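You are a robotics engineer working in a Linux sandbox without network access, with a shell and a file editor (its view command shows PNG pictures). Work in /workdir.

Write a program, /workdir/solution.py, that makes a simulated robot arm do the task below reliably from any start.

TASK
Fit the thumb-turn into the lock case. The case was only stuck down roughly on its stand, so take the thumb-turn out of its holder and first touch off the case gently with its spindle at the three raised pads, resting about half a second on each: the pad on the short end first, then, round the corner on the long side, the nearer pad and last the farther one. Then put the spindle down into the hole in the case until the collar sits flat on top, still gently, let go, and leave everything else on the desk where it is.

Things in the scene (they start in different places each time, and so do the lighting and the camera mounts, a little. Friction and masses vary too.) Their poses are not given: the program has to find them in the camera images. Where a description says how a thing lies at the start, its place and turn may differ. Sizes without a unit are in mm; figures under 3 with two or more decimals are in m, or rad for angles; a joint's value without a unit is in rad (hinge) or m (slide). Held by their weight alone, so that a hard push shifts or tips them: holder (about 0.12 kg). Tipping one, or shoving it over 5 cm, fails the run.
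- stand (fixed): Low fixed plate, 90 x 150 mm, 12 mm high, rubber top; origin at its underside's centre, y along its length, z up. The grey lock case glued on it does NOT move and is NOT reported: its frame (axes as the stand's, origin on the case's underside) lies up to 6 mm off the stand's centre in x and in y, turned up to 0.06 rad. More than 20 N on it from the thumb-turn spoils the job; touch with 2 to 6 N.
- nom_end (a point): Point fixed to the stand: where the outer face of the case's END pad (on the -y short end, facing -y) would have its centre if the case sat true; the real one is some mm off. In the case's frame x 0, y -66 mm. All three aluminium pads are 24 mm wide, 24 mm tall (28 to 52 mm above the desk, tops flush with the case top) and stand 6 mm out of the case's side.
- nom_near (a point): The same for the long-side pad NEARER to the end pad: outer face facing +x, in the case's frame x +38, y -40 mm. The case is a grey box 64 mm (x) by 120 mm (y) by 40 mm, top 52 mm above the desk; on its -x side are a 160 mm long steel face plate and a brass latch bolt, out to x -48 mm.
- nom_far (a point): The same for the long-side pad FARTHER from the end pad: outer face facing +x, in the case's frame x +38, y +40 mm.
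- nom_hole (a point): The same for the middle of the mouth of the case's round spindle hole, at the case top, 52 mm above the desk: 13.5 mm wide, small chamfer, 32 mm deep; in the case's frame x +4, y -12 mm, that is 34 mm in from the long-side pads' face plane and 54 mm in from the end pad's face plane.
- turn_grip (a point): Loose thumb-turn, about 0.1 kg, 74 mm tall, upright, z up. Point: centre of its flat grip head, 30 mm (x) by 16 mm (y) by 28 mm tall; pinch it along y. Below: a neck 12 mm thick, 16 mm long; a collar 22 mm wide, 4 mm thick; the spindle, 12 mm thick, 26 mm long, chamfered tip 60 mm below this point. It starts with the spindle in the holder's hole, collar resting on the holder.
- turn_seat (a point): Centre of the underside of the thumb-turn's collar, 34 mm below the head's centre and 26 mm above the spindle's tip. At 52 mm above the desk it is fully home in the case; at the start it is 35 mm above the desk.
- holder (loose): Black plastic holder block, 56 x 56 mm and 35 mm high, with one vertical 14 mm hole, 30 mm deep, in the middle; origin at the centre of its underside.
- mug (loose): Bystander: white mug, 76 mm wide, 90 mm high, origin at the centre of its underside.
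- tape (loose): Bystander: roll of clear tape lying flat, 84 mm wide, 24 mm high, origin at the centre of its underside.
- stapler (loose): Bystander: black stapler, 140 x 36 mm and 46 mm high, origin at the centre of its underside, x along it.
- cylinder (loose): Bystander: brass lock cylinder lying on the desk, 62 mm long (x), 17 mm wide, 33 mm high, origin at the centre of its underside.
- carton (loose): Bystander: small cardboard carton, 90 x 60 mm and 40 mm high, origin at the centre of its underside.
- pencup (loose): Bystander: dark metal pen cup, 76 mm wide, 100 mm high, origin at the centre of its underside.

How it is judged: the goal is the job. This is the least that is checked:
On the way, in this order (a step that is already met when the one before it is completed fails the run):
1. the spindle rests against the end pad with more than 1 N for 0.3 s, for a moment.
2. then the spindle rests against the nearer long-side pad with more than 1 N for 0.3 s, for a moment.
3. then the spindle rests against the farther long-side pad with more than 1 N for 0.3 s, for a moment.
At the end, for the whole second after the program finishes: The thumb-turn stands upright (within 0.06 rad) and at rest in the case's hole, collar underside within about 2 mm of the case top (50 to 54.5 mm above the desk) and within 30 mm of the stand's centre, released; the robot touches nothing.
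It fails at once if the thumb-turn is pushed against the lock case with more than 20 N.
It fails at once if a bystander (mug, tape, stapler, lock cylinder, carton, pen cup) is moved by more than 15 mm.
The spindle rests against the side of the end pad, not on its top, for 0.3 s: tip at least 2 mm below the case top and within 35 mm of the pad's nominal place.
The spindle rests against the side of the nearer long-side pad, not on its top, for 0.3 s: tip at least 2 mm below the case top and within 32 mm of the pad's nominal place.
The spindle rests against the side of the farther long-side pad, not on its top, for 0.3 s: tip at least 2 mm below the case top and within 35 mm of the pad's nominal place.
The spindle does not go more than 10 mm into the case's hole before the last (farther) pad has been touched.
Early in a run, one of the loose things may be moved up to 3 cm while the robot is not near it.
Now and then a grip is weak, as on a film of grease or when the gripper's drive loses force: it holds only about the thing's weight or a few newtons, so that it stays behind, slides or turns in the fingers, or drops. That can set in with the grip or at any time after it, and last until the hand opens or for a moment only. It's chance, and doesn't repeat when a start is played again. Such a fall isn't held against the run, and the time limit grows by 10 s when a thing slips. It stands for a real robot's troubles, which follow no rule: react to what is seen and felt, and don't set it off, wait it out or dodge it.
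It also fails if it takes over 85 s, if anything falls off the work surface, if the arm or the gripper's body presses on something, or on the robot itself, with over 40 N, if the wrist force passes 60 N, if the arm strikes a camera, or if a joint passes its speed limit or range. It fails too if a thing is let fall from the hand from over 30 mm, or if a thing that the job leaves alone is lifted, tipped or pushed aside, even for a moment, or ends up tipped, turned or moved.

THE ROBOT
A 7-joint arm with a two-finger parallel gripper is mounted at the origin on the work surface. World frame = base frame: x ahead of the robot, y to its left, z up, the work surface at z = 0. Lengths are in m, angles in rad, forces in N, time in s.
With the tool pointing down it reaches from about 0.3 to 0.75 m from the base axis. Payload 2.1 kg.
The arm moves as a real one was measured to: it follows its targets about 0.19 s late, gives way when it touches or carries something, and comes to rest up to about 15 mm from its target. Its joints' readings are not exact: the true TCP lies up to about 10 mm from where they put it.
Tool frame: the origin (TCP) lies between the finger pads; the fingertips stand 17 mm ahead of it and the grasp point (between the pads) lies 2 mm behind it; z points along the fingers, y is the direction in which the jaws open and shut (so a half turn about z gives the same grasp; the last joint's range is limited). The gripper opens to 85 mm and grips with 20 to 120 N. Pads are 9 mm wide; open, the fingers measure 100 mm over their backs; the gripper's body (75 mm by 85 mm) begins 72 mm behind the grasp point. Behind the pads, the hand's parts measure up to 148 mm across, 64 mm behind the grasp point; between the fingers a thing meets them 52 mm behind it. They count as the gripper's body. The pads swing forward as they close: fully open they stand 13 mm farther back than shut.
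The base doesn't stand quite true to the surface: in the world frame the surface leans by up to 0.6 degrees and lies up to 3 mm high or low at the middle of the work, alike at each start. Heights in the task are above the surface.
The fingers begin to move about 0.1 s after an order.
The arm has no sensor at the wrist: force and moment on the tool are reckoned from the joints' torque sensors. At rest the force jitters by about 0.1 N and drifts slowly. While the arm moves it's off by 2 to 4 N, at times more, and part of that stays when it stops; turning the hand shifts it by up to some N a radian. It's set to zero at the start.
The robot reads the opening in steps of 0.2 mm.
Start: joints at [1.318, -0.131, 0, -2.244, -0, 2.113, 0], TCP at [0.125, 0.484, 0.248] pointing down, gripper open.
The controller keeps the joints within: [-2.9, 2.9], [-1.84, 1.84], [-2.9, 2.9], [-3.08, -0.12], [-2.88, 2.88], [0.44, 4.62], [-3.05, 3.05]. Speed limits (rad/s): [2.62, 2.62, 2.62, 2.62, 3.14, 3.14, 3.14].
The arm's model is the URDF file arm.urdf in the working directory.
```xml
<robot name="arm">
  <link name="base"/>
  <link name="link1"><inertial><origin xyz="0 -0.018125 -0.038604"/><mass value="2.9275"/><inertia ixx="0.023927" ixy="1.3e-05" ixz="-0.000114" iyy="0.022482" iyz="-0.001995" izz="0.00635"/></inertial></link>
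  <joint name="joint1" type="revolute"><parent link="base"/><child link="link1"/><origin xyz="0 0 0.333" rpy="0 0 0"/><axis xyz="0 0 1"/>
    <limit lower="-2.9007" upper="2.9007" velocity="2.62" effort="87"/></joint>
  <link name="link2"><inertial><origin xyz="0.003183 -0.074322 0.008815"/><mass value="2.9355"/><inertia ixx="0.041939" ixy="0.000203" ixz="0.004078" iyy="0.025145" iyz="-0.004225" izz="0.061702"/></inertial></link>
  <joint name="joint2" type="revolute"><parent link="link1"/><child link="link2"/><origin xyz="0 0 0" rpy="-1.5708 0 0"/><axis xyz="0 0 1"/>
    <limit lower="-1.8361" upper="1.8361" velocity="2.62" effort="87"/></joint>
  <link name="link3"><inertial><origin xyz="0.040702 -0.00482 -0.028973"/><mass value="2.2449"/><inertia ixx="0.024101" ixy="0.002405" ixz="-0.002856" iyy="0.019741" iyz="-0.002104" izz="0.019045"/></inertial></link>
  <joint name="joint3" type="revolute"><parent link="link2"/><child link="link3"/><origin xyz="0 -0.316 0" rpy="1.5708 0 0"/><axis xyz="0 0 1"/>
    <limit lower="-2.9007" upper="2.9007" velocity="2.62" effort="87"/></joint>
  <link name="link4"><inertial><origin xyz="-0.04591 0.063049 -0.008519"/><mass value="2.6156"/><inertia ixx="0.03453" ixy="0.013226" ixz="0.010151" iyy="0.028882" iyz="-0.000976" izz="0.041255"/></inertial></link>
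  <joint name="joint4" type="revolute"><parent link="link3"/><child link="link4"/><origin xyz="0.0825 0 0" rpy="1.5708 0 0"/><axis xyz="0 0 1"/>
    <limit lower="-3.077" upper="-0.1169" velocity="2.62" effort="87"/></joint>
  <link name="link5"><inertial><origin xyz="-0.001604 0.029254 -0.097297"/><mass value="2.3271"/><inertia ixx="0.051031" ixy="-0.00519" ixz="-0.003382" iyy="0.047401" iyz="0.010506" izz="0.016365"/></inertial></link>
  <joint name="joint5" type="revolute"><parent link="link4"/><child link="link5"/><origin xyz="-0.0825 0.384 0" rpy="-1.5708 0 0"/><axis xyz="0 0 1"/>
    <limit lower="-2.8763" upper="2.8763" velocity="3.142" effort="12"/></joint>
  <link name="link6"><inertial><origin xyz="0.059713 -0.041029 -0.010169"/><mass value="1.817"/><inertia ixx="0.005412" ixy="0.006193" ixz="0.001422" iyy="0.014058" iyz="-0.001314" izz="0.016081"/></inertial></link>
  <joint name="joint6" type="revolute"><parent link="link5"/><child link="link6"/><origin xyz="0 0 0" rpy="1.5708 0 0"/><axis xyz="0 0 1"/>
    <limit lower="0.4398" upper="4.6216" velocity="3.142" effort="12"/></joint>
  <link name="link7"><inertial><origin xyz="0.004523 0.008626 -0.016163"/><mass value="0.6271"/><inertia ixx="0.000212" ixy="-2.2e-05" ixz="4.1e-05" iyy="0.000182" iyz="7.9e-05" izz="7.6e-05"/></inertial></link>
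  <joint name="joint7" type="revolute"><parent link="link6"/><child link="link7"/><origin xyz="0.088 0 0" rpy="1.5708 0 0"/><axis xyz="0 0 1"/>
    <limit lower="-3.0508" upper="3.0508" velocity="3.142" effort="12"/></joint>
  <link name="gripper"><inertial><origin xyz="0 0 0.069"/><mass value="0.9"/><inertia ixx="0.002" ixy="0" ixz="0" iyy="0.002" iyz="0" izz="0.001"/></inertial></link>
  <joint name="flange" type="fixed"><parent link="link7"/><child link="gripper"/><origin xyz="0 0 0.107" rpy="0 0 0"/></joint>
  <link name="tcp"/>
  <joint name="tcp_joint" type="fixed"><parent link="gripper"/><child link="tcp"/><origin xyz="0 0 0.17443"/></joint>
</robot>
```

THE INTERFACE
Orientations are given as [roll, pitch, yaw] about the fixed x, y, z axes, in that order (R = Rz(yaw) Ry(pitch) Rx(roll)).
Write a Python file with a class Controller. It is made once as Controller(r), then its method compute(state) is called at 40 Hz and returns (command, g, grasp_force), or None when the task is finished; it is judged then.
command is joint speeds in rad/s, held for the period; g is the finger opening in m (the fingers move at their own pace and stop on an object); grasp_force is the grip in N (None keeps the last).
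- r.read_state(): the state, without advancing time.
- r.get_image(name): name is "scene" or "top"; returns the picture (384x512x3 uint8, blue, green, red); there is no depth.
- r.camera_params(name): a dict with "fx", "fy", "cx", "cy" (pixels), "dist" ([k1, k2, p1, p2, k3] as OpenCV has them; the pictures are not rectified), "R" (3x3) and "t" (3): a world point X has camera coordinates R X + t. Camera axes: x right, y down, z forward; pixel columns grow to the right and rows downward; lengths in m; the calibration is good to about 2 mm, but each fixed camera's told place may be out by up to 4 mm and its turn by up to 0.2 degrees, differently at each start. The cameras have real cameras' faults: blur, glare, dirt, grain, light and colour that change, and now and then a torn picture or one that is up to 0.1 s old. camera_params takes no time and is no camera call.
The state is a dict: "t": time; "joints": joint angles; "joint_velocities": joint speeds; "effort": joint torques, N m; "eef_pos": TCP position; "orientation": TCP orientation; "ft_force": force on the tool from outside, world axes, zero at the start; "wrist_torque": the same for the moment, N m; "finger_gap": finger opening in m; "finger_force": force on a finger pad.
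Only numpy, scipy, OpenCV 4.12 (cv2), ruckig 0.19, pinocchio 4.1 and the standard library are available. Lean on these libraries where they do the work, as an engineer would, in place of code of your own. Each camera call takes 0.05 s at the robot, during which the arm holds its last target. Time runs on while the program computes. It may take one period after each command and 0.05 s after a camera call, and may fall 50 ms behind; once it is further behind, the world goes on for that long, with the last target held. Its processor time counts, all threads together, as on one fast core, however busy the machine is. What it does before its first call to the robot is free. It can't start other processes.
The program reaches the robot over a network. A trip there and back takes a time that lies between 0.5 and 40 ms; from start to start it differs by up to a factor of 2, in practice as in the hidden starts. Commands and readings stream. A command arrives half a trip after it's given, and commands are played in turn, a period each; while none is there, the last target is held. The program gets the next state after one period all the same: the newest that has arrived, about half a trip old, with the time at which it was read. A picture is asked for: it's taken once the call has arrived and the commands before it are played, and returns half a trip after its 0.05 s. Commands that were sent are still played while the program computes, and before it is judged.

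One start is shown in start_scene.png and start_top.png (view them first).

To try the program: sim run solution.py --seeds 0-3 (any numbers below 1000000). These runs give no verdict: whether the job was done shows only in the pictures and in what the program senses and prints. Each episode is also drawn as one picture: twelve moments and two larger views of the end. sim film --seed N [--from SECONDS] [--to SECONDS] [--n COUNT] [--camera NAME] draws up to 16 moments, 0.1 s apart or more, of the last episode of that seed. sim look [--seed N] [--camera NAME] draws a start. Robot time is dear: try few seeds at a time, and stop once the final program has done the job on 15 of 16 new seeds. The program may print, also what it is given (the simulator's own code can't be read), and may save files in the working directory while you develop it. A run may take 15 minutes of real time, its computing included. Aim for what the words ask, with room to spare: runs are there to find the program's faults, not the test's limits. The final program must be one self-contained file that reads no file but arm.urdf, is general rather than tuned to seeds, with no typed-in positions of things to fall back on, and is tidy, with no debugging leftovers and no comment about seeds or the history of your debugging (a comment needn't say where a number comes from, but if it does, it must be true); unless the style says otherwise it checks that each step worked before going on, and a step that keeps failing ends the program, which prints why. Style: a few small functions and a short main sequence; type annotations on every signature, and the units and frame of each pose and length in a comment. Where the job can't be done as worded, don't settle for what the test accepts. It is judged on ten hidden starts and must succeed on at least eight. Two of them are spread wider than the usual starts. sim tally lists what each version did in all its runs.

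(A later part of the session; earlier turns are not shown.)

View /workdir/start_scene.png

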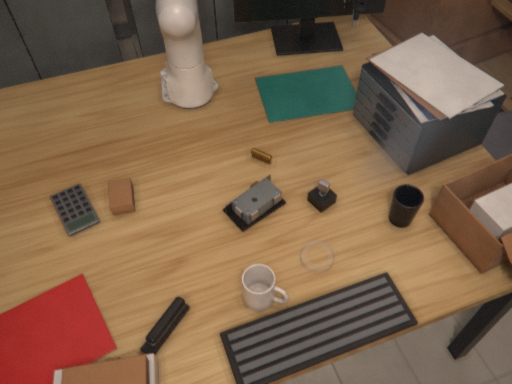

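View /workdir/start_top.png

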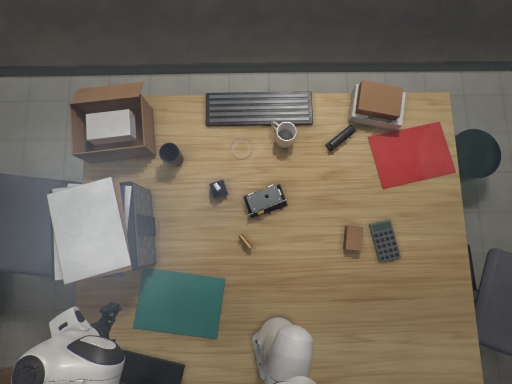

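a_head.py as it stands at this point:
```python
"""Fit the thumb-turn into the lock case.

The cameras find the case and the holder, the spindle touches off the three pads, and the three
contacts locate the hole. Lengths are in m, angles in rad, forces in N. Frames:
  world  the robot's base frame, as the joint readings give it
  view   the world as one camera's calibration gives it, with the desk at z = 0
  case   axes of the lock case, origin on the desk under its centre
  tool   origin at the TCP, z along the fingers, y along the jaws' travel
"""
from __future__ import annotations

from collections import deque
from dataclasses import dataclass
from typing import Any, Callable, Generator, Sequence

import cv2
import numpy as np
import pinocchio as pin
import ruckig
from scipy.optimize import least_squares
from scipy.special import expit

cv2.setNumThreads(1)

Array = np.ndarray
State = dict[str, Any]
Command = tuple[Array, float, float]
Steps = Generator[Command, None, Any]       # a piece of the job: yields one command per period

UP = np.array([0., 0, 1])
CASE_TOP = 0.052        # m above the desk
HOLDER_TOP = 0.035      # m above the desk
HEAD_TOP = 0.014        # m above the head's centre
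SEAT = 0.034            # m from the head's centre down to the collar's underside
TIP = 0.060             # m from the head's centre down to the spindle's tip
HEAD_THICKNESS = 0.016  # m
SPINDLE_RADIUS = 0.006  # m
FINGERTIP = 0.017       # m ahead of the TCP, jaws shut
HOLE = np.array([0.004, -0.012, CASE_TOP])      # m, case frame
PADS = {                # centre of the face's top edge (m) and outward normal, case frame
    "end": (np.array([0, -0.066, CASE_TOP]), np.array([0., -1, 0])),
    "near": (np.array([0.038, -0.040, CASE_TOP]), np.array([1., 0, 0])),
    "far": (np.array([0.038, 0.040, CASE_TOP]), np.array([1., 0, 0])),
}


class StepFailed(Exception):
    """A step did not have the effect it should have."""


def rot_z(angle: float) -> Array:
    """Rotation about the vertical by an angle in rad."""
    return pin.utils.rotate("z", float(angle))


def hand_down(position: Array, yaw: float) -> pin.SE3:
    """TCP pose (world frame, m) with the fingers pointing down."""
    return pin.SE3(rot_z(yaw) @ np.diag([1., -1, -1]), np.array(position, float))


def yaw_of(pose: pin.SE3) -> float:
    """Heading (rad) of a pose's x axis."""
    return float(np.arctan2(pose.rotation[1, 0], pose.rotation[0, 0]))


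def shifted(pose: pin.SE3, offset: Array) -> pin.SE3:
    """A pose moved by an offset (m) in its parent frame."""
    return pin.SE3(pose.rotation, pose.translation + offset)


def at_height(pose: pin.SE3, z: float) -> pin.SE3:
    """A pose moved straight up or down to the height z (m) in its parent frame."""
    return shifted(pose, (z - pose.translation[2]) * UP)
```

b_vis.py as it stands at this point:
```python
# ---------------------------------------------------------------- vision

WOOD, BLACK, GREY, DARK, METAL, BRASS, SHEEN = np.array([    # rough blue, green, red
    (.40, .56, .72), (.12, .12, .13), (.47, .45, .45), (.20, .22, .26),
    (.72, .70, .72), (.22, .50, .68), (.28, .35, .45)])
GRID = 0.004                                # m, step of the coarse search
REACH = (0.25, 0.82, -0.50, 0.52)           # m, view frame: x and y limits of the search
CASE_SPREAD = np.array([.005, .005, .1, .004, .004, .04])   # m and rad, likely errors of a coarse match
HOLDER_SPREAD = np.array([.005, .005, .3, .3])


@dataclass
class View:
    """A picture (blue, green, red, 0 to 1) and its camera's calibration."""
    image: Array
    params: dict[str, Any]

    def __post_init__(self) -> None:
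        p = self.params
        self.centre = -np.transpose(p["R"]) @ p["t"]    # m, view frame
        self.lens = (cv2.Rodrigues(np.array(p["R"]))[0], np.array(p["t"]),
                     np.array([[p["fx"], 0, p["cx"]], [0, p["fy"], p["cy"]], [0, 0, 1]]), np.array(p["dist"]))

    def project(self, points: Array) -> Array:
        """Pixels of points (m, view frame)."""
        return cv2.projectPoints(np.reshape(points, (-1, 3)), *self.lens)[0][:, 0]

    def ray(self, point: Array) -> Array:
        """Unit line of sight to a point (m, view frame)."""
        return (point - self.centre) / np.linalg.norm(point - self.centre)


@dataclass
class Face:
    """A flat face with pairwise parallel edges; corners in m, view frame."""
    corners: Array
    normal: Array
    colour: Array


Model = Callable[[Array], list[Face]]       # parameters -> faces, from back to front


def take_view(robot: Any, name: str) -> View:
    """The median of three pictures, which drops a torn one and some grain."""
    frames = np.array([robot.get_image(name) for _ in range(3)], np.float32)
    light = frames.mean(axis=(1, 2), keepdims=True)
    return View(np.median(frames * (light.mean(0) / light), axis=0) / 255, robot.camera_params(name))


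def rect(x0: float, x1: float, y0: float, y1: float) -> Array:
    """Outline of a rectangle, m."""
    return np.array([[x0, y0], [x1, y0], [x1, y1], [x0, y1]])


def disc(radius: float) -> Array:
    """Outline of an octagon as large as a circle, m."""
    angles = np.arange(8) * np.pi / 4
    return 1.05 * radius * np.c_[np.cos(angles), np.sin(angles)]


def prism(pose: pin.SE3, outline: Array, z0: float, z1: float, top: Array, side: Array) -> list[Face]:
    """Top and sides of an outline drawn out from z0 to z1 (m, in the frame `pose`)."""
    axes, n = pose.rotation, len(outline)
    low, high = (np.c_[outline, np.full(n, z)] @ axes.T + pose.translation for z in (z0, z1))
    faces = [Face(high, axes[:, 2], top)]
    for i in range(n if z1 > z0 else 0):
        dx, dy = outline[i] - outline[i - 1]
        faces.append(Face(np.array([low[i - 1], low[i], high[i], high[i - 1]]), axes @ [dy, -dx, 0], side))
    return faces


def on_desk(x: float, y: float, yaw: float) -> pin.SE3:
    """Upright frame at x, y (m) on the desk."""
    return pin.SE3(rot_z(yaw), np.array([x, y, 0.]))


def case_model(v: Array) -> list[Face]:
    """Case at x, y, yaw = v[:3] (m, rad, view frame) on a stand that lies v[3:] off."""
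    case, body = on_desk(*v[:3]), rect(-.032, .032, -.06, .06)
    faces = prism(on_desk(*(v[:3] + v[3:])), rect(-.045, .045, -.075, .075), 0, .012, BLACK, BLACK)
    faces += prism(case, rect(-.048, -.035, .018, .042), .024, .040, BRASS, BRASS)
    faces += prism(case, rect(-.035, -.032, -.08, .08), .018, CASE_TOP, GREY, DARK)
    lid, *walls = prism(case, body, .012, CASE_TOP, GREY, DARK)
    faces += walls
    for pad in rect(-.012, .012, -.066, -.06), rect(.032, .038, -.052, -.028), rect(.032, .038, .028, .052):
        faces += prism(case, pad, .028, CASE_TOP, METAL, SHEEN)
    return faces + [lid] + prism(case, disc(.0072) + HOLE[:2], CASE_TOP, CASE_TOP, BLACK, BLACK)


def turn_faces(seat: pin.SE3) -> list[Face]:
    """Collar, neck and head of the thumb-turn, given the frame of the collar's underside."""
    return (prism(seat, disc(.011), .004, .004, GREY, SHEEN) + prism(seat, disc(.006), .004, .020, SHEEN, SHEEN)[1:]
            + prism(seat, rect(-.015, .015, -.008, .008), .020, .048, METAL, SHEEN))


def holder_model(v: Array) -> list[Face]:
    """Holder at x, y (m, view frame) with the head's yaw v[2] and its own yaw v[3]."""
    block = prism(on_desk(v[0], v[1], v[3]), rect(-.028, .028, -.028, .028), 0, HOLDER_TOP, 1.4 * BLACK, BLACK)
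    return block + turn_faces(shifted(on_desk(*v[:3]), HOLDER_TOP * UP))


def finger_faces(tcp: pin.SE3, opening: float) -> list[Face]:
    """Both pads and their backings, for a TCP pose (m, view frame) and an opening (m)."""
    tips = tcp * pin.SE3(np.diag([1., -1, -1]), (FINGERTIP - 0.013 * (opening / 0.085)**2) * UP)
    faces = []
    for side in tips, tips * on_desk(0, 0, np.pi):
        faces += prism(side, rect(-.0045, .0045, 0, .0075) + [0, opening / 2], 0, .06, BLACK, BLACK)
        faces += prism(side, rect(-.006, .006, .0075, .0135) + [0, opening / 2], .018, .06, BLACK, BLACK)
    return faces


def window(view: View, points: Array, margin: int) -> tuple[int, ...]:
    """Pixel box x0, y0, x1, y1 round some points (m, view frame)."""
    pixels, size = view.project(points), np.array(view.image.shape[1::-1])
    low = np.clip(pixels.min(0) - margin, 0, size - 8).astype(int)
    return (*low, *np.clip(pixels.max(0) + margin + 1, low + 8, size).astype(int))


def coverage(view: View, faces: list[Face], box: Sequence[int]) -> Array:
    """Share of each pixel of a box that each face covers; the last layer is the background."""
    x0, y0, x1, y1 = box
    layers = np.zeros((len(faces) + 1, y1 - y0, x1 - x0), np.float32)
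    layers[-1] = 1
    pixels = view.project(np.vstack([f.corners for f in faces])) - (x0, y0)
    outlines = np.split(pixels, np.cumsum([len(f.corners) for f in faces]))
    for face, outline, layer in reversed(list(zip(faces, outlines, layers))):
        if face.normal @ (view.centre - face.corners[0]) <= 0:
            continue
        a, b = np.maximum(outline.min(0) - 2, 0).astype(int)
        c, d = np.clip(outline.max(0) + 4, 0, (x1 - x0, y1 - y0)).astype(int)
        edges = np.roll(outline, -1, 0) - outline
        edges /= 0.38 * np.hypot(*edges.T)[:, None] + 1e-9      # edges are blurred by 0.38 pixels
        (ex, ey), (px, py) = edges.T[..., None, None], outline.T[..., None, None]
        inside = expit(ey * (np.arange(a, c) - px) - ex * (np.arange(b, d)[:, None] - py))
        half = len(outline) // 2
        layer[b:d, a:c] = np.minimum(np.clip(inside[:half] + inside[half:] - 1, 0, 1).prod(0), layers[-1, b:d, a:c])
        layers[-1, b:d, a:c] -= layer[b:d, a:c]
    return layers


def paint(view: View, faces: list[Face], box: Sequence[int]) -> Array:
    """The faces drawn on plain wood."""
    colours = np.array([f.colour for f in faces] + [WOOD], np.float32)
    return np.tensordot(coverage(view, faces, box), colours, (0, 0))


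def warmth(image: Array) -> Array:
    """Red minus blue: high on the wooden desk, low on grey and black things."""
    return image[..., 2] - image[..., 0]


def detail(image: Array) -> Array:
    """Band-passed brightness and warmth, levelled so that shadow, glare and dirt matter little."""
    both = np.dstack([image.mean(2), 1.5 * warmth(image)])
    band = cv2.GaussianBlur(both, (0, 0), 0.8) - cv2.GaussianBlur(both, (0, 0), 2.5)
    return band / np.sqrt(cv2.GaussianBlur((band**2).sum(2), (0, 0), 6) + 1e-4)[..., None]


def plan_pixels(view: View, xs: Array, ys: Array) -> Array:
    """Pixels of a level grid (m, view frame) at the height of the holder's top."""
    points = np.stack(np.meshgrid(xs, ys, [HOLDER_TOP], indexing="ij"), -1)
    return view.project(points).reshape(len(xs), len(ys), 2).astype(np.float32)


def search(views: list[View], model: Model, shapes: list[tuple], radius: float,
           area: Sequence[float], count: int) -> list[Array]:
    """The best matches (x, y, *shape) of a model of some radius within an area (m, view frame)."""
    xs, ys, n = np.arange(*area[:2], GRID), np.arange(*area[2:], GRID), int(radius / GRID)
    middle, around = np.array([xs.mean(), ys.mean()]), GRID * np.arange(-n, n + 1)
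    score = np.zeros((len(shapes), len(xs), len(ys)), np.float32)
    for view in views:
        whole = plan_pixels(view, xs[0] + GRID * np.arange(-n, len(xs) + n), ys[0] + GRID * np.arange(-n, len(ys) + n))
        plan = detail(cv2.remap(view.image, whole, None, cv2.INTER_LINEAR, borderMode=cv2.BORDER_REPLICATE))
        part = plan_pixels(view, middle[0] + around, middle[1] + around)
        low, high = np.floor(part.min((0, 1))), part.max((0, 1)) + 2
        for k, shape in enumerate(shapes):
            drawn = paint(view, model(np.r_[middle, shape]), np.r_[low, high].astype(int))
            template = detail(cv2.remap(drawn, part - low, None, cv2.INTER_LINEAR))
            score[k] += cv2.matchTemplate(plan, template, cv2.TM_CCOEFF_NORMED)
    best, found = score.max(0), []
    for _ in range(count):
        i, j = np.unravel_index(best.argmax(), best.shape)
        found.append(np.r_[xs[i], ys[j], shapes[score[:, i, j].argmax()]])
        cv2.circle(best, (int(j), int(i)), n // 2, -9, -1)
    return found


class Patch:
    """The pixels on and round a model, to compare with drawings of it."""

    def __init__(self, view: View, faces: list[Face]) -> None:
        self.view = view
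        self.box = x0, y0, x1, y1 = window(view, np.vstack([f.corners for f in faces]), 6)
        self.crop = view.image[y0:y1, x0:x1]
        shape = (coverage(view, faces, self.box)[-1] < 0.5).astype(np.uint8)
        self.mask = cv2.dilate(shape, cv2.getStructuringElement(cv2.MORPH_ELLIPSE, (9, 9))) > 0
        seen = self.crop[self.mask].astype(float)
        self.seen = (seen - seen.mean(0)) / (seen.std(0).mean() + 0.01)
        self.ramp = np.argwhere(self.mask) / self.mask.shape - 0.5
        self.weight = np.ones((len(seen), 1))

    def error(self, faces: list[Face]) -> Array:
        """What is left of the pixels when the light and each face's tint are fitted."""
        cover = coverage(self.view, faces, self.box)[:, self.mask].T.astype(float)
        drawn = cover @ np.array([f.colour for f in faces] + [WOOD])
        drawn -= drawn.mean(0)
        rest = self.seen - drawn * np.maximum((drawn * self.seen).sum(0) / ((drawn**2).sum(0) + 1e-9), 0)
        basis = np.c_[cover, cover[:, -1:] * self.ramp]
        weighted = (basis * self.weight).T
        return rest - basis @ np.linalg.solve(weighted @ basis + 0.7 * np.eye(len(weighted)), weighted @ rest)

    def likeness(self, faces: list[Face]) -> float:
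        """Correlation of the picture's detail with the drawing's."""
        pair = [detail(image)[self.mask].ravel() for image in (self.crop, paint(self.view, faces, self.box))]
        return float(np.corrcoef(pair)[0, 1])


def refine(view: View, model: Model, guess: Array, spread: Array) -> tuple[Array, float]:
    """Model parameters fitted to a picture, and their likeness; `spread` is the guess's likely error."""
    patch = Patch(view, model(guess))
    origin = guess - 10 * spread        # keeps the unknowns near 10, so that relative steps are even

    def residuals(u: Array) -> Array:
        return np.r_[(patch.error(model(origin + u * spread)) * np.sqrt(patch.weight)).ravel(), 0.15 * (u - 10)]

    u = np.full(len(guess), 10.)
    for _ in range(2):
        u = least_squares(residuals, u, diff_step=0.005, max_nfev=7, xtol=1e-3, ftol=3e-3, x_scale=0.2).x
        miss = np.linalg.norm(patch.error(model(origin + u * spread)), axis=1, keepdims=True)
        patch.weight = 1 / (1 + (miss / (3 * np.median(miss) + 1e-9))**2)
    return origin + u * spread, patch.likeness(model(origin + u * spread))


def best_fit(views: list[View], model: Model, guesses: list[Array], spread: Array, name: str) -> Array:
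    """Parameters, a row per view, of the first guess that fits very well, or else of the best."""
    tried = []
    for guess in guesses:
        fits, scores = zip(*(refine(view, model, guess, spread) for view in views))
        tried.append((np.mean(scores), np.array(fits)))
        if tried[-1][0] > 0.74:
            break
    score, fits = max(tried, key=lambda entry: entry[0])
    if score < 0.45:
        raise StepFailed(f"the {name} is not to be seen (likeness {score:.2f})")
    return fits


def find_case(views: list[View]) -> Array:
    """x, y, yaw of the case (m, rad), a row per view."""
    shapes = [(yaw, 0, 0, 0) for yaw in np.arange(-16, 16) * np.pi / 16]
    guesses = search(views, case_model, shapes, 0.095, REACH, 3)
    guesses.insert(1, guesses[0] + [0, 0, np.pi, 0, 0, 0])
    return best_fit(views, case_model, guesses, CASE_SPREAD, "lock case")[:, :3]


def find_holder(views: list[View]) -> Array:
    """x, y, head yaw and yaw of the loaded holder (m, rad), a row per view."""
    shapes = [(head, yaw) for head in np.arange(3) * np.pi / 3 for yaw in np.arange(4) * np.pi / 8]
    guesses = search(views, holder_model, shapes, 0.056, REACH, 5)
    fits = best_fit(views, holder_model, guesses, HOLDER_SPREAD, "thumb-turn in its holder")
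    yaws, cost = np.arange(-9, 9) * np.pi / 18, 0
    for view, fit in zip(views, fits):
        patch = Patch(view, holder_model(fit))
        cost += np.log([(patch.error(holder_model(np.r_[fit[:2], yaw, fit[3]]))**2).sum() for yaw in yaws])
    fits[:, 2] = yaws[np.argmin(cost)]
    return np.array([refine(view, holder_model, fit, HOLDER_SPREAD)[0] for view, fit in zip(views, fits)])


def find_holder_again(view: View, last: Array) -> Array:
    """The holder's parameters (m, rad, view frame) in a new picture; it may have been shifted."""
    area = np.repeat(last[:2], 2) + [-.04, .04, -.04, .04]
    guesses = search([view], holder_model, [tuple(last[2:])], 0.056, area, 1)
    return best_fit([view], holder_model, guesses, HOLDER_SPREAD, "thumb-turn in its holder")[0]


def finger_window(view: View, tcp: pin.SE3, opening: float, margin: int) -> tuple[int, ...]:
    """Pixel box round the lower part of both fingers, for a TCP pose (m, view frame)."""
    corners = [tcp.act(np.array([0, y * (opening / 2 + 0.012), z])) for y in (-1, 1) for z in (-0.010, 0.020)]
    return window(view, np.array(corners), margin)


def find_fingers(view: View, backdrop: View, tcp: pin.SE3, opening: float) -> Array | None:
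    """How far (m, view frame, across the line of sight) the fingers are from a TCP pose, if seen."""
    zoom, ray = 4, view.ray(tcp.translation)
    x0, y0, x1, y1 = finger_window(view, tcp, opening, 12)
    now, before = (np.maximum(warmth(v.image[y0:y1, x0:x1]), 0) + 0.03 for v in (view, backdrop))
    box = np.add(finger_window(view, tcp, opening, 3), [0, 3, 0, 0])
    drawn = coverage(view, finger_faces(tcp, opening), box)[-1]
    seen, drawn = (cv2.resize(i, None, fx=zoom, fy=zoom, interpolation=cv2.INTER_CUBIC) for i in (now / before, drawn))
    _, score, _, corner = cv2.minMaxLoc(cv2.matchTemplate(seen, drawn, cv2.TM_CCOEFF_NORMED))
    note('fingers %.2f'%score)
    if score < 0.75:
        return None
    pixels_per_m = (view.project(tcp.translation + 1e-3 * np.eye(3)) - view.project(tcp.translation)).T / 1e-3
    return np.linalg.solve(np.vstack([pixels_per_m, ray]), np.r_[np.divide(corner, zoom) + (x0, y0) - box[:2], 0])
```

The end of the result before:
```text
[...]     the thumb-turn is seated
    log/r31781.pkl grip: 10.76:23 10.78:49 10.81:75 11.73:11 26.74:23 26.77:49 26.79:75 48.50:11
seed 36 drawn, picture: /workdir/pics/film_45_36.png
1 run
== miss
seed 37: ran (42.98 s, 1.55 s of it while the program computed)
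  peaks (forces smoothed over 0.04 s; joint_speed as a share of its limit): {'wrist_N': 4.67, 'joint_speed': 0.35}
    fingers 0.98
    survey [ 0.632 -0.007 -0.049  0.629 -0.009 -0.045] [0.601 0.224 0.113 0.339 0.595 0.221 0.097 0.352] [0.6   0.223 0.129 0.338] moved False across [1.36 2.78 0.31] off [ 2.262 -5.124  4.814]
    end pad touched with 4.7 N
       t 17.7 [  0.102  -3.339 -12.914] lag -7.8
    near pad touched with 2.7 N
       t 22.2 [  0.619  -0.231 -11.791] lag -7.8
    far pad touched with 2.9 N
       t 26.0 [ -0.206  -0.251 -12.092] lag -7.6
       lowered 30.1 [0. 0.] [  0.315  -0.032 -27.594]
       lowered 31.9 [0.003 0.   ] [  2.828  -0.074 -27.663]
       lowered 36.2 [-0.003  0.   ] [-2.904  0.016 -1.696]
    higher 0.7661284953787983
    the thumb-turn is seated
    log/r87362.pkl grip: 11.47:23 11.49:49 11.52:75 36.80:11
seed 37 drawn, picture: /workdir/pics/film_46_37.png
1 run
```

```bash
cd /workdir; cat > fin.py <<'E'
import re
out=[]
for l in open('parts.py').read().split('\n'):
    if re.match(r'\s*(note|snap)\(',l): continue
    out.append(re.sub(r'; note\(.*','',l))
open('solution.py','w').write('\n'.join(out))
E
python fin.py; grep -n 'note\|snap\|seed' solution.py; awk 'length>120' solution.py; wc -l solution.py
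cat > tv3.py <<'E'
import pickle,glob;from solution import *
rng=np.random.default_rng(0);E=[]
for f in glob.glob('log/r*.pkl'):
    d=pickle.load(open(f,'rb'))
    V=[View(v[1].astype(np.float32)/255,d['cams'][v[0]]) for v in d['views']]
    h=find_holder(V[:2])[0]; a=rng.uniform(0,7)
    g=find_holder_again(V[-1],h+[.03*np.cos(a),.03*np.sin(a),rng.uniform(-.2,.2),rng.uniform(-.2,.2)])
    E.append(abs(g-h)[:3])
print(len(E),np.round(np.sort(E,0)[-5:],4))
E
OMP_NUM_THREADS=1 python tv3.py; sed -n '/^# -* job/,$p' solution.py
```

View /workdir/pics/film_43_34.png

```text
818 solution.py
27 [[0.0002 0.0002 0.0491]
 [0.0003 0.0002 0.0589]
 [0.0003 0.0004 0.099 ]
 [0.0004 0.0004 0.1081]
 [0.0004 0.0006 0.1872]]
# ---------------------------------------------------------------- job

OPENING = 0.042         # m, jaws clear of the head
GRIP = 80.0             # N
STIFFNESS = 600.0       # N/m, roughly, of the arm at the tool
TOUCH_DEPTH = 0.012     # m, spindle's tip below the case top at a touch
TRAVEL_HEIGHT = 0.25    # m, TCP above the desk while the empty hand crosses it
VIEW_TURN = -0.012      # rad from the view frames to the world frame: the mean that touch-offs showed
GRIPS = 4               # at most, per survey


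class GripSlipped(StepFailed):
    """The thumb-turn is still in the fingers, but it may have slid or turned."""


class TurnLost(StepFailed):
    """The thumb-turn is not, or not properly, in the fingers."""


@dataclass
class Site:
    """Where things are, in the world frame (m)."""
    grip: pin.SE3       # TCP at the centre of the head, thumb-turn in its holder
    case: pin.SE3       # the case frame

    def spindle_at(self, tip: Array) -> pin.SE3:
        """TCP pose (world frame) that puts the spindle's tip at a point of the case frame (m)."""
        half_turn = np.pi if abs(yaw_of(self.case)) > np.pi / 2 else 0
        return self.case * hand_down(tip + TIP * UP, half_turn)

    def tip_of(self, tcp: pin.SE3) -> Array:
        """The spindle's tip (m, case frame) for a TCP pose (world frame)."""
        return self.case.actInv(tcp.act(TIP * UP))


def press(arm: Arm, direction: Array, travel: float, force: float) -> Steps:
    """Creep along a unit vector (world frame) until something resists with about `force` (N).

    Returns the force reading (N, world frame) from before the contact, or None if nothing was
    met within `travel` (m). The arm's lag is a cleaner sign of contact than its force reading.
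    """
    start, unloaded = arm.pose.translation, deque([arm.force(8)], maxlen=30)
    while (arm.pose.translation - start) @ direction < travel:
        yield arm.track(shifted(arm.ref, 0.011 * DT * direction), direction)
        lag, zero = arm.lag() @ direction, np.mean(unloaded, axis=0)
        if lag < 0.0015:
            unloaded.append(arm.force(1))
        if lag * STIFFNESS > force or (lag > 0.003 and (zero - arm.force(4)) @ direction > force + 2):
            return zero
    return None


def watched(arm: Arm, steps: Steps, least_force: float = 0.7 * GRIP) -> Steps:
    """Run some steps, but break off if the fingers close or their force (N) drops."""
    try:
        while True:
            if arm.state["finger_gap"] < HEAD_THICKNESS / 2:
                raise TurnLost("the thumb-turn is not in the fingers")
            if arm.state["finger_force"] < least_force:
                raise GripSlipped(f"the grip fell to {arm.state['finger_force']:.0f} N")
            yield next(steps)
    except StopIteration as done:
        return done.value


def sighting_pose(scene: View, head: Array, ahead: float = -0.02, aside: float = 0.0) -> pin.SE3:
    """TCP pose above the head (m, view frame), facing the camera; `ahead` (m) is towards it."""
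    yaw = np.arctan2(*-scene.ray(head)[1::-1])
    return hand_down(head + rot_z(yaw) @ [ahead, aside, 0.07], yaw)


def sight_fingers(robot: Any, arm: Arm, scene: View, head: Array, case_xy: Array) -> Steps:
    """Show the fingers to the scene camera against bare desk, on the case's side of the head.

    Returns their offset (m, view frame) from the readings across the line of sight, and that line.
    """
    warm, side = warmth(scene.image), np.sign(case_xy[1] - head[1])

    def merit(pose: pin.SE3) -> float:
        x0, y0, x1, y1 = finger_window(scene, pose, OPENING, 8)
        bare = min(np.percentile(warm[y0:y1, x0:x1], 3) / np.percentile(warm, 70), 0.8)
        stretch = max(np.linalg.norm(pose.translation[:2]) - 0.70, 0)       # m beyond easy reach
        return bare - 2 * np.linalg.norm(pose.translation - head) - 20 * stretch

    poses = [sighting_pose(scene, head, ahead, side * aside)
             for ahead in (-0.02, 0.02, 0.06, 0.10) for aside in (0, 0.04, 0.08, 0.12)]
    poses.sort(key=merit, reverse=True)
    arm.opening = OPENING
    yield from move(arm, at_height(poses[0], TRAVEL_HEIGHT), 0.4)
    for pose in poses[:4]:
        yield from move(arm, pose)
        yield from settle(arm, 0.001)
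        across = find_fingers(take_view(robot, "scene"), scene, arm.pose, arm.state["finger_gap"])
        if across is not None:
            return across, scene.ray(arm.pose.translation)
    raise StepFailed("the fingers are not to be seen")


def feel_head(arm: Arm, grip: pin.SE3, margin: float) -> Steps:
    """Tap the head's top with shut fingers, within `margin` (m) of where a grip pose has it.

    Returns how much higher (m) it is. The hand ends just above it, still shut.
    """
    top = shifted(grip, (HEAD_TOP + FINGERTIP) * UP)
    arm.opening = 0.0
    yield from move(arm, shifted(top, margin * UP))
    yield from settle(arm, 0.001, 0.4)
    if (yield from press(arm, -UP, 2 * margin, 2.0)) is None:
        raise StepFailed("the thumb-turn's head is not where it should be")
    higher = arm.pose.translation[2] - top.translation[2]
    yield from move(arm, shifted(top, (higher + 0.006) * UP), give=UP)
    return higher


def survey(robot: Any, arm: Arm) -> Steps:
    """Find the case and the thumb-turn, and tie the cameras to the arm. Returns the Site.

    The scene camera gives the fingers' offset across its line of sight; a tap on the head gives
    the rest.
    """
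    views = [take_view(robot, name) for name in ("scene", "top")]
    case, holder = find_case(views), find_holder(views)
    apart = case[:, :2] - holder[:, :2]                                 # m, holder to case, per view
    case_xy = case[0, :2] + np.clip((apart[1] - apart[0]) / 2, -0.003, 0.003)   # m, scene's view frame
    head = np.r_[holder[0, :2], HOLDER_TOP + SEAT]                      # m, scene's view frame
    across, ray = yield from sight_fingers(robot, arm, views[0], head, case_xy)
    yield from move(arm, sighting_pose(views[0], head))
    yield from hold(arm, 0.25)
    again = find_holder_again(take_view(robot, "scene"), holder[0])
    moved = np.linalg.norm(again[:2] - head[:2]) > 0.003
    head[:2] = again[:2]
    grip = hand_down(head + ray * across[2] / ray[2] - across, again[2] if moved else holder[:, 2].mean())
    higher = yield from feel_head(arm, grip, 0.016)
    grip = shifted(grip, higher * ray / ray[2])
    to_world = pin.SE3(rot_z(VIEW_TURN), grip.translation - rot_z(VIEW_TURN) @ head)
    return Site(grip, to_world * on_desk(*case_xy, case[:, 2].mean()))


def grip_head(arm: Arm, grip: pin.SE3) -> Steps:
    """Open, go down round the head to a TCP pose (world frame) and pinch it."""
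    arm.opening = OPENING
    yield from move(arm, at_height(grip, arm.ref.translation[2]))
    yield from hold(arm, 0.3)
    yield from move(arm, grip, 0.08)
    yield from settle(arm, 0.0007, 0.8)
    arm.grip = GRIP
    for arm.opening in np.linspace(OPENING, 0, 30):
        yield from hold(arm, DT)
    yield from hold(arm, 0.25)
    if arm.state["finger_gap"] > HEAD_THICKNESS + 0.002:
        raise TurnLost("the head is not flat between the pads")


def touch_pad(arm: Arm, site: Site, name: str, face: Array, normal: Array, doubt: float) -> Steps:
    """Rest the spindle on a pad's face (m, case frame), expected to within `doubt` (m).

    Returns where the tip was (m, case frame).
    """
    outward = site.case.rotation @ normal
    yield from move(arm, site.spindle_at(face + (SPINDLE_RADIUS + doubt) * normal - TOUCH_DEPTH * UP), 0.1)
    yield from settle(arm, 0.001, 0.3)
    if np.linalg.norm(arm.lag()) > 0.005:
        raise StepFailed(f"the spindle is held up on its way to the {name} pad")
    zero = yield from press(arm, -outward, 2 * doubt, 4.0)
    if zero is None:
        yield from move(arm, shifted(arm.ref, 2 * doubt * outward), 0.1, outward)
        raise GripSlipped(f"the spindle gave way at the {name} pad")
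    for _ in range(3):
        yield from hold(arm, 0.5, outward)
        felt, tip = (arm.force(12) - zero) @ outward, site.tip_of(arm.pose)
        if felt > 2.0:
            print(f"{name} pad touched with {felt:.1f} N")
            yield from move(arm, site.spindle_at(tip + 0.007 * normal), 0.1, outward)
            return tip
        yield from move(arm, shifted(arm.ref, -0.0015 * outward), give=outward)
    raise StepFailed(f"the {name} pad is not felt")


def touch_off(arm: Arm, site: Site) -> Steps:
    """Lift the thumb-turn out and touch the three pads. Returns the hole's mouth (m, case frame)."""
    (end, end_out), (near, side_out), (far, _) = PADS.values()
    above_end = site.spindle_at(end + 0.018 * end_out + 0.02 * UP)
    yield from move(arm, at_height(site.grip, above_end.translation[2]), 0.07)
    yield from move(arm, above_end)
    a = yield from touch_pad(arm, site, "end", end, end_out, 0.012)
    along = (a - end) * abs(end_out) - SPINDLE_RADIUS * end_out         # m, the case's shift in y
    corner = np.array([near[0] + SPINDLE_RADIUS, end[1] - SPINDLE_RADIUS, CASE_TOP - TOUCH_DEPTH])
    yield from move(arm, site.spindle_at(corner + along + 0.005 * (end_out + side_out)), 0.1)
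    b = yield from touch_pad(arm, site, "near", near + along, side_out, 0.010)
    across = (b - near) * side_out - SPINDLE_RADIUS * side_out          # m, the case's shift in x
    c = yield from touch_pad(arm, site, "far", far + along + across, side_out, 0.006)
    turn = np.arctan2(b[0] - c[0], c[1] - b[1])
    if abs(turn) > 0.05:
        raise GripSlipped("the touches do not agree with the pictures")
    a, b = rot_z(-turn) @ a, rot_z(-turn) @ b
    return rot_z(turn) @ [b[0] - SPINDLE_RADIUS - near[0] + HOLE[0], a[1] + SPINDLE_RADIUS - end[1] + HOLE[1], CASE_TOP]


def lower_into_hole(arm: Arm, home: pin.SE3, tries: Sequence[Sequence[float]]) -> Steps:
    """Lower the spindle into a hole until the collar stops it, with the TCP about at `home`.

    If the tip lands beside the hole, it is lifted and tried at the next shift (m, tool x and y).
    """
    height = (arm.ref.translation - home.translation)[2]
    for shift in tries:
        goal = home * pin.SE3(np.eye(3), np.r_[shift, 0.])
        yield from move(arm, shifted(goal, height * UP), 0.1)
        yield from settle(arm, 0.0005, 0.8)
        yield from press(arm, -UP, height + 0.004, 2.5)     # a weak grip slides on once the collar sits
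        height = (arm.pose.translation - home.translation)[2]
        if height < TIP - SEAT - 0.005:
            yield from move(arm, shifted(goal, (height - 0.001) * UP), give=UP)
            return
        height += 0.004
        yield from move(arm, shifted(goal, height * UP), give=UP)
    raise StepFailed("the spindle does not find the hole")


def let_go(arm: Arm) -> Steps:
    """Open the jaws and check that they have opened."""
    arm.opening = OPENING
    yield from hold(arm, 0.5)
    if arm.state["finger_gap"] < OPENING - 0.005:
        raise StepFailed("the jaws do not open")


def put_back(arm: Arm, site: Site) -> Steps:
    """Return the thumb-turn to its holder, allowing for a slide down and a turn about the jaws' axis."""
    yield from brake(arm)
    if np.linalg.norm((arm.ref.translation - site.grip.translation)[:2]) > 0.001:
        clear = CASE_TOP - HOLDER_TOP + TIP - SEAT + 0.03       # m above the grip pose
        yield from move(arm, shifted(arm.ref, -1.5 * arm.lag() * [1, 1, 0]))     # off any pad
        yield from move(arm, at_height(arm.ref, site.grip.translation[2] + clear), 0.1)
        yield from move(arm, shifted(site.grip, clear * UP), 0.25)
        yield from move(arm, shifted(site.grip, 0.042 * UP), 0.06, UP)
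    yield from lower_into_hole(arm, site.grip, [(x * 0.0035, 0) for x in (0, 1, -1, 2, 3, -2, 4, -3)])


def take_and_touch(arm: Arm, site: Site) -> Steps:
    """Grip and touch off, gripping afresh after a slip. Returns the hole's mouth (m, case frame)."""
    for _ in range(GRIPS):
        try:
            yield from grip_head(arm, site.grip)
            return (yield from watched(arm, touch_off(arm, site)))
        except GripSlipped as trouble:
            print(f"{trouble}: putting the thumb-turn back to grip it afresh")
            yield from watched(arm, put_back(arm, site), 0)
            yield from let_go(arm)
    raise StepFailed("the grip keeps slipping")


def fetch_and_touch(robot: Any, arm: Arm) -> Steps:
    """Survey, take and touch off, looking anew if the thumb-turn is lost. Returns the Site and mouth."""
    lookout = arm.ref       # world frame: the start pose, where the arm hides nothing from the cameras
    for _ in range(2):
        site = yield from survey(robot, arm)
        try:
            return site, (yield from take_and_touch(arm, site))
        except TurnLost as trouble:
            print(f"{trouble}: looking for it again")
            yield from brake(arm)
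            yield from let_go(arm)
            yield from move(arm, at_height(arm.ref, TRAVEL_HEIGHT))
            yield from move(arm, lookout, 0.4)
            yield from hold(arm, 0.3)
    raise StepFailed("the thumb-turn keeps getting lost")


def insert(arm: Arm, home: pin.SE3) -> Steps:
    """Carry the spindle from the last pad over the hole and down; `home` is the seated TCP pose (world)."""
    shifts = 0.0025 * np.array([(0, 0), (1, 0), (-1, 0), (0, 1), (0, -1), (2, 0), (-2, 0), (0, 2), (0, -2)])    # m
    above = shifted(home, (TIP - SEAT + 0.014) * UP)
    yield from move(arm, at_height(arm.ref, above.translation[2] + 0.004), 0.1)
    yield from move(arm, above, 0.1)
    try:
        yield from watched(arm, lower_into_hole(arm, home, shifts), 0)
    except TurnLost as trouble:
        print(f"{trouble}: feeling whether it has dropped into the hole")


def check_seated(arm: Arm, home: pin.SE3) -> Steps:
    """Feel that the released thumb-turn is down at `home` (TCP pose, world frame), and take the hand away."""
    yield from move(arm, shifted(home, 0.05 * UP), 0.15)
    arm.opening = 0.0
    yield from hold(arm, 0.3)
    higher = yield from feel_head(arm, home, 0.007)
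    yield from move(arm, shifted(home, 0.09 * UP))
    yield from hold(arm, 0.3)
    if higher > 0.004:
        raise StepFailed(f"the collar stands {1000 * higher:.0f} mm above the case")


def job(robot: Any, arm: Arm) -> Steps:
    """The main sequence."""
    site, mouth = yield from fetch_and_touch(robot, arm)
    home = site.spindle_at(mouth - (TIP - SEAT) * UP)       # TCP pose, world frame, collar on the case
    yield from insert(arm, home)
    yield from let_go(arm)
    yield from check_seated(arm, home)
    print("the thumb-turn is seated")


class Controller:
    """Plays the job, one command per period."""

    def __init__(self, r: Any) -> None:
        self.arm = Arm()
        self.arm.start(r.read_state())
        self.steps = job(r, self.arm)

    def compute(self, state: State) -> Command | None:
        """The next joint speeds (rad/s), opening (m) and grip (N), or None at the end."""
        self.arm.sense(state)
        try:
            return next(self.steps, None)
        except StepFailed as reason:
            print(f"stopped: {reason}")
            return None
```

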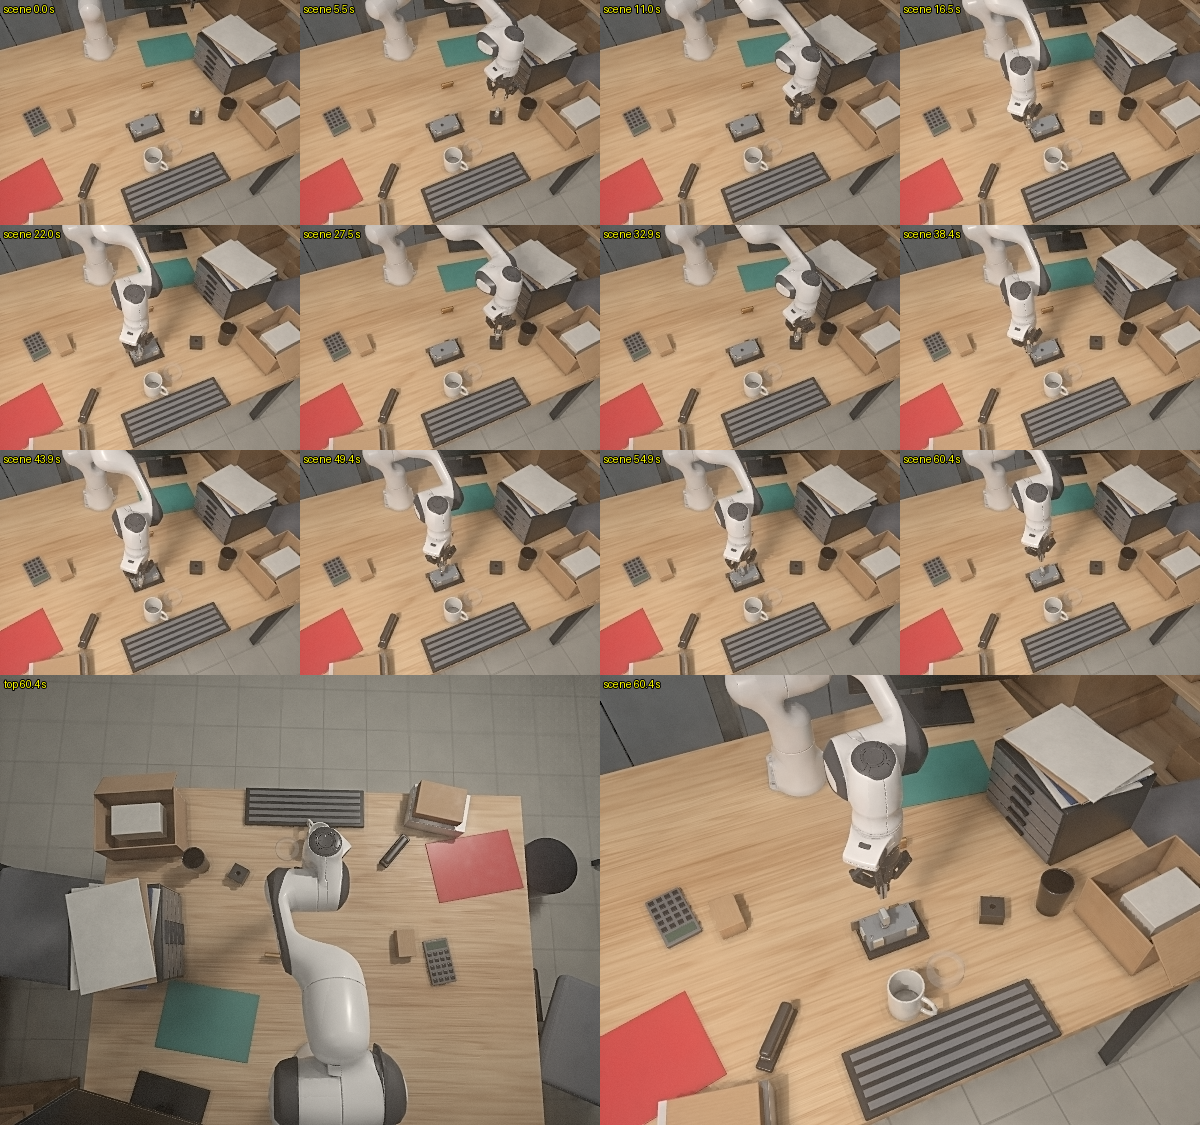

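```bash
cd /workdir; python - <<'E'
def sub(s,a,b):
    assert s.count(a)==1,(a,s.count(a)); return s.replace(a,b)
s=open('solution.py').read()
s=sub(s,'''    """A step did not have the effect it should have."""
''','''    """A step did not have the effect it should have."""


class NotFound(StepFailed):
    """Something was not seen or felt where it should be; the hand is empty."""
''')
s=sub(s,'raise StepFailed(f"the {name} is not to be seen','raise NotFound(f"the {name} is not to be seen')
s=sub(s,'raise StepFailed("the fingers are not','raise NotFound("the fingers are not')
s=sub(s,'''        raise StepFailed("the thumb-turn's head''','''        yield from move(arm, shifted(top, margin * UP))
        raise NotFound("the thumb-turn's head''')
s=sub(s,'''    for _ in range(2):
        site = yield from survey(robot, arm)
        try:
''','''    for _ in range(SURVEYS):
        try:
            site = yield from survey(robot, arm)
''')
s=sub(s,'''        except TurnLost as trouble:
            print(f"{trouble}: looking for it again")''','''        except (NotFound, TurnLost) as trouble:
            print(f"{trouble}: looking again")''')
s=sub(s,'"the thumb-turn keeps getting lost"','"the thumb-turn could not be taken from its holder"')
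s=sub(s,"GRIPS = 4 ","SURVEYS = 3             # at most\nGRIPS = 4 ")
s=sub(s,"looking anew if the thumb-turn is lost. Returns the Site and mouth.","looking anew if need be. Returns the Site and the hole's mouth.")
s=sub(s,'''    """Feel that the released thumb-turn is down at `home` (TCP pose, world frame), and take the hand away."""''','''    """Feel that the released thumb-turn is down at `home` (TCP pose, world frame); take the hand away."""''')
s=sub(s,'''    If the tip lands beside the hole, it is lifted and tried at the next shift (m, tool x and y).
    """
    height = (arm.ref.translation - home.translation)[2]
''','''    `home` is in the world frame (m). If the tip lands beside the hole, it is lifted and tried at
    the next shift (m, tool x and y).
    """
    height = (arm.ref.translation - home.translation)[2]    # m, TCP above home
''')
s=sub(s,"    top = shifted(grip, (HEAD_TOP + FINGERTIP) * UP)\n","    top = shifted(grip, (HEAD_TOP + FINGERTIP) * UP)    # TCP pose, world frame, fingertips on the head\n")
s=sub(s,"    above_end = site.spindle_at(end + 0.018 * end_out + 0.02 * UP)\n","    above_end = site.spindle_at(end + 0.018 * end_out + 0.02 * UP)      # TCP pose, world frame\n")
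s=sub(s,"    corner = np.array([near[0] + SPINDLE_RADIUS, end[1] - SPINDLE_RADIUS, CASE_TOP - TOUCH_DEPTH])\n","    corner = np.array([near[0] + SPINDLE_RADIUS, end[1] - SPINDLE_RADIUS, CASE_TOP - TOUCH_DEPTH])  # m, case frame\n")
s=sub(s,'''    a, b = rot_z(-turn) @ a, rot_z(-turn) @ b
    return rot_z(turn) @ [b[0] - SPINDLE_RADIUS - near[0] + HOLE[0], a[1] + SPINDLE_RADIUS - end[1] + HOLE[1], CASE_TOP]
''','''    x = (rot_z(-turn) @ b)[0] - SPINDLE_RADIUS - near[0]                # m, the case's origin as touched,
    y = (rot_z(-turn) @ a)[1] + SPINDLE_RADIUS - end[1]                 # along its own axes
    return rot_z(turn) @ (HOLE + [x, y, 0])
''')
s=sub(s,"    above = shifted(home, (TIP - SEAT + 0.014) * UP)\n","    above = shifted(home, (TIP - SEAT + 0.014) * UP)        # TCP pose, world frame, tip clear of the case\n")
s=sub(s,"    grip = shifted(grip, higher * ray / ray[2])\n","    grip = shifted(grip, higher * ray / ray[2])                         # TCP pose, world frame\n")
open('solution.py','w').write(s)
E
sim run solution.py --seeds 1000-1007 | grep -v -e printed
```

```text
seed 1000: ran (40.32 s, 1.15 s of it while the program computed)
  peaks (forces smoothed over 0.04 s; joint_speed as a share of its limit): {'wrist_N': 4.6, 'joint_speed': 0.39}
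    end pad touched with 5.2 N
    near pad touched with 3.4 N
    far pad touched with 2.9 N
    the thumb-turn is seated
seed 1001: ran (40.2 s, 1.07 s of it while the program computed)
  peaks (forces smoothed over 0.04 s; joint_speed as a share of its limit): {'wrist_N': 5.02, 'joint_speed': 0.4}
    end pad touched with 4.7 N
    near pad touched with 3.0 N
    far pad touched with 3.0 N
    the thumb-turn is seated
seed 1002: ran (39.9 s, 2.51 s of it while the program computed)
  peaks (forces smoothed over 0.04 s; joint_speed as a share of its limit): {'wrist_N': 5.72, 'joint_speed': 0.37}
    end pad touched with 4.6 N
    near pad touched with 2.6 N
    far pad touched with 4.6 N
    the thumb-turn is seated
seed 1003: ran (38.1 s, 1.06 s of it while the program computed)
  peaks (forces smoothed over 0.04 s; joint_speed as a share of its limit): {'wrist_N': 5.42, 'joint_speed': 0.43}
    end pad touched with 6.4 N
    near pad touched with 3.9 N
    far pad touched with 2.8 N
    the thumb-turn is seated
seed 1004: ran (39.96 s, 1.47 s of it while the program computed)
  peaks (forces smoothed over 0.04 s; joint_speed as a share of its limit): {'wrist_N': 4.51, 'joint_speed': 0.4}
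    end pad touched with 3.6 N
    near pad touched with 4.4 N
    far pad touched with 4.1 N
    the thumb-turn is seated
seed 1005: ran (38.26 s, 1.24 s of it while the program computed)
  peaks (forces smoothed over 0.04 s; joint_speed as a share of its limit): {'wrist_N': 5.29, 'joint_speed': 0.38}
    end pad touched with 5.2 N
    near pad touched with 2.9 N
    far pad touched with 2.7 N
    the thumb-turn is seated
seed 1006: ran (43.83 s, 4.52 s of it while the program computed)
  peaks (forces smoothed over 0.04 s; joint_speed as a share of its limit): {'wrist_N': 4.63, 'joint_speed': 0.38}
    end pad touched with 3.5 N
    near pad touched with 3.3 N
    far pad touched with 3.1 N
    the thumb-turn is seated
seed 1007: ran (38.76 s, 1.12 s of it while the program computed)
  peaks (forces smoothed over 0.04 s; joint_speed as a share of its limit): {'wrist_N': 4.77, 'joint_speed': 0.4}
    end pad touched with 4.7 N
    near pad touched with 4.0 N
    far pad touched with 4.4 N
    the thumb-turn is seated
seed 1000 drawn, picture: /workdir/pics/film_54_1000.png
seed 1001 drawn, picture: /workdir/pics/film_54_1001.png
seed 1002 drawn, picture: /workdir/pics/film_54_1002.png
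seed 1003 drawn, picture: /workdir/pics/film_54_1003.png
seed 1004 drawn, picture: /workdir/pics/film_54_1004.png
seed 1005 drawn, picture: /workdir/pics/film_54_1005.png
seed 1006 drawn, picture: /workdir/pics/film_54_1006.png
seed 1007 drawn, picture: /workdir/pics/film_54_1007.png
8 run
```

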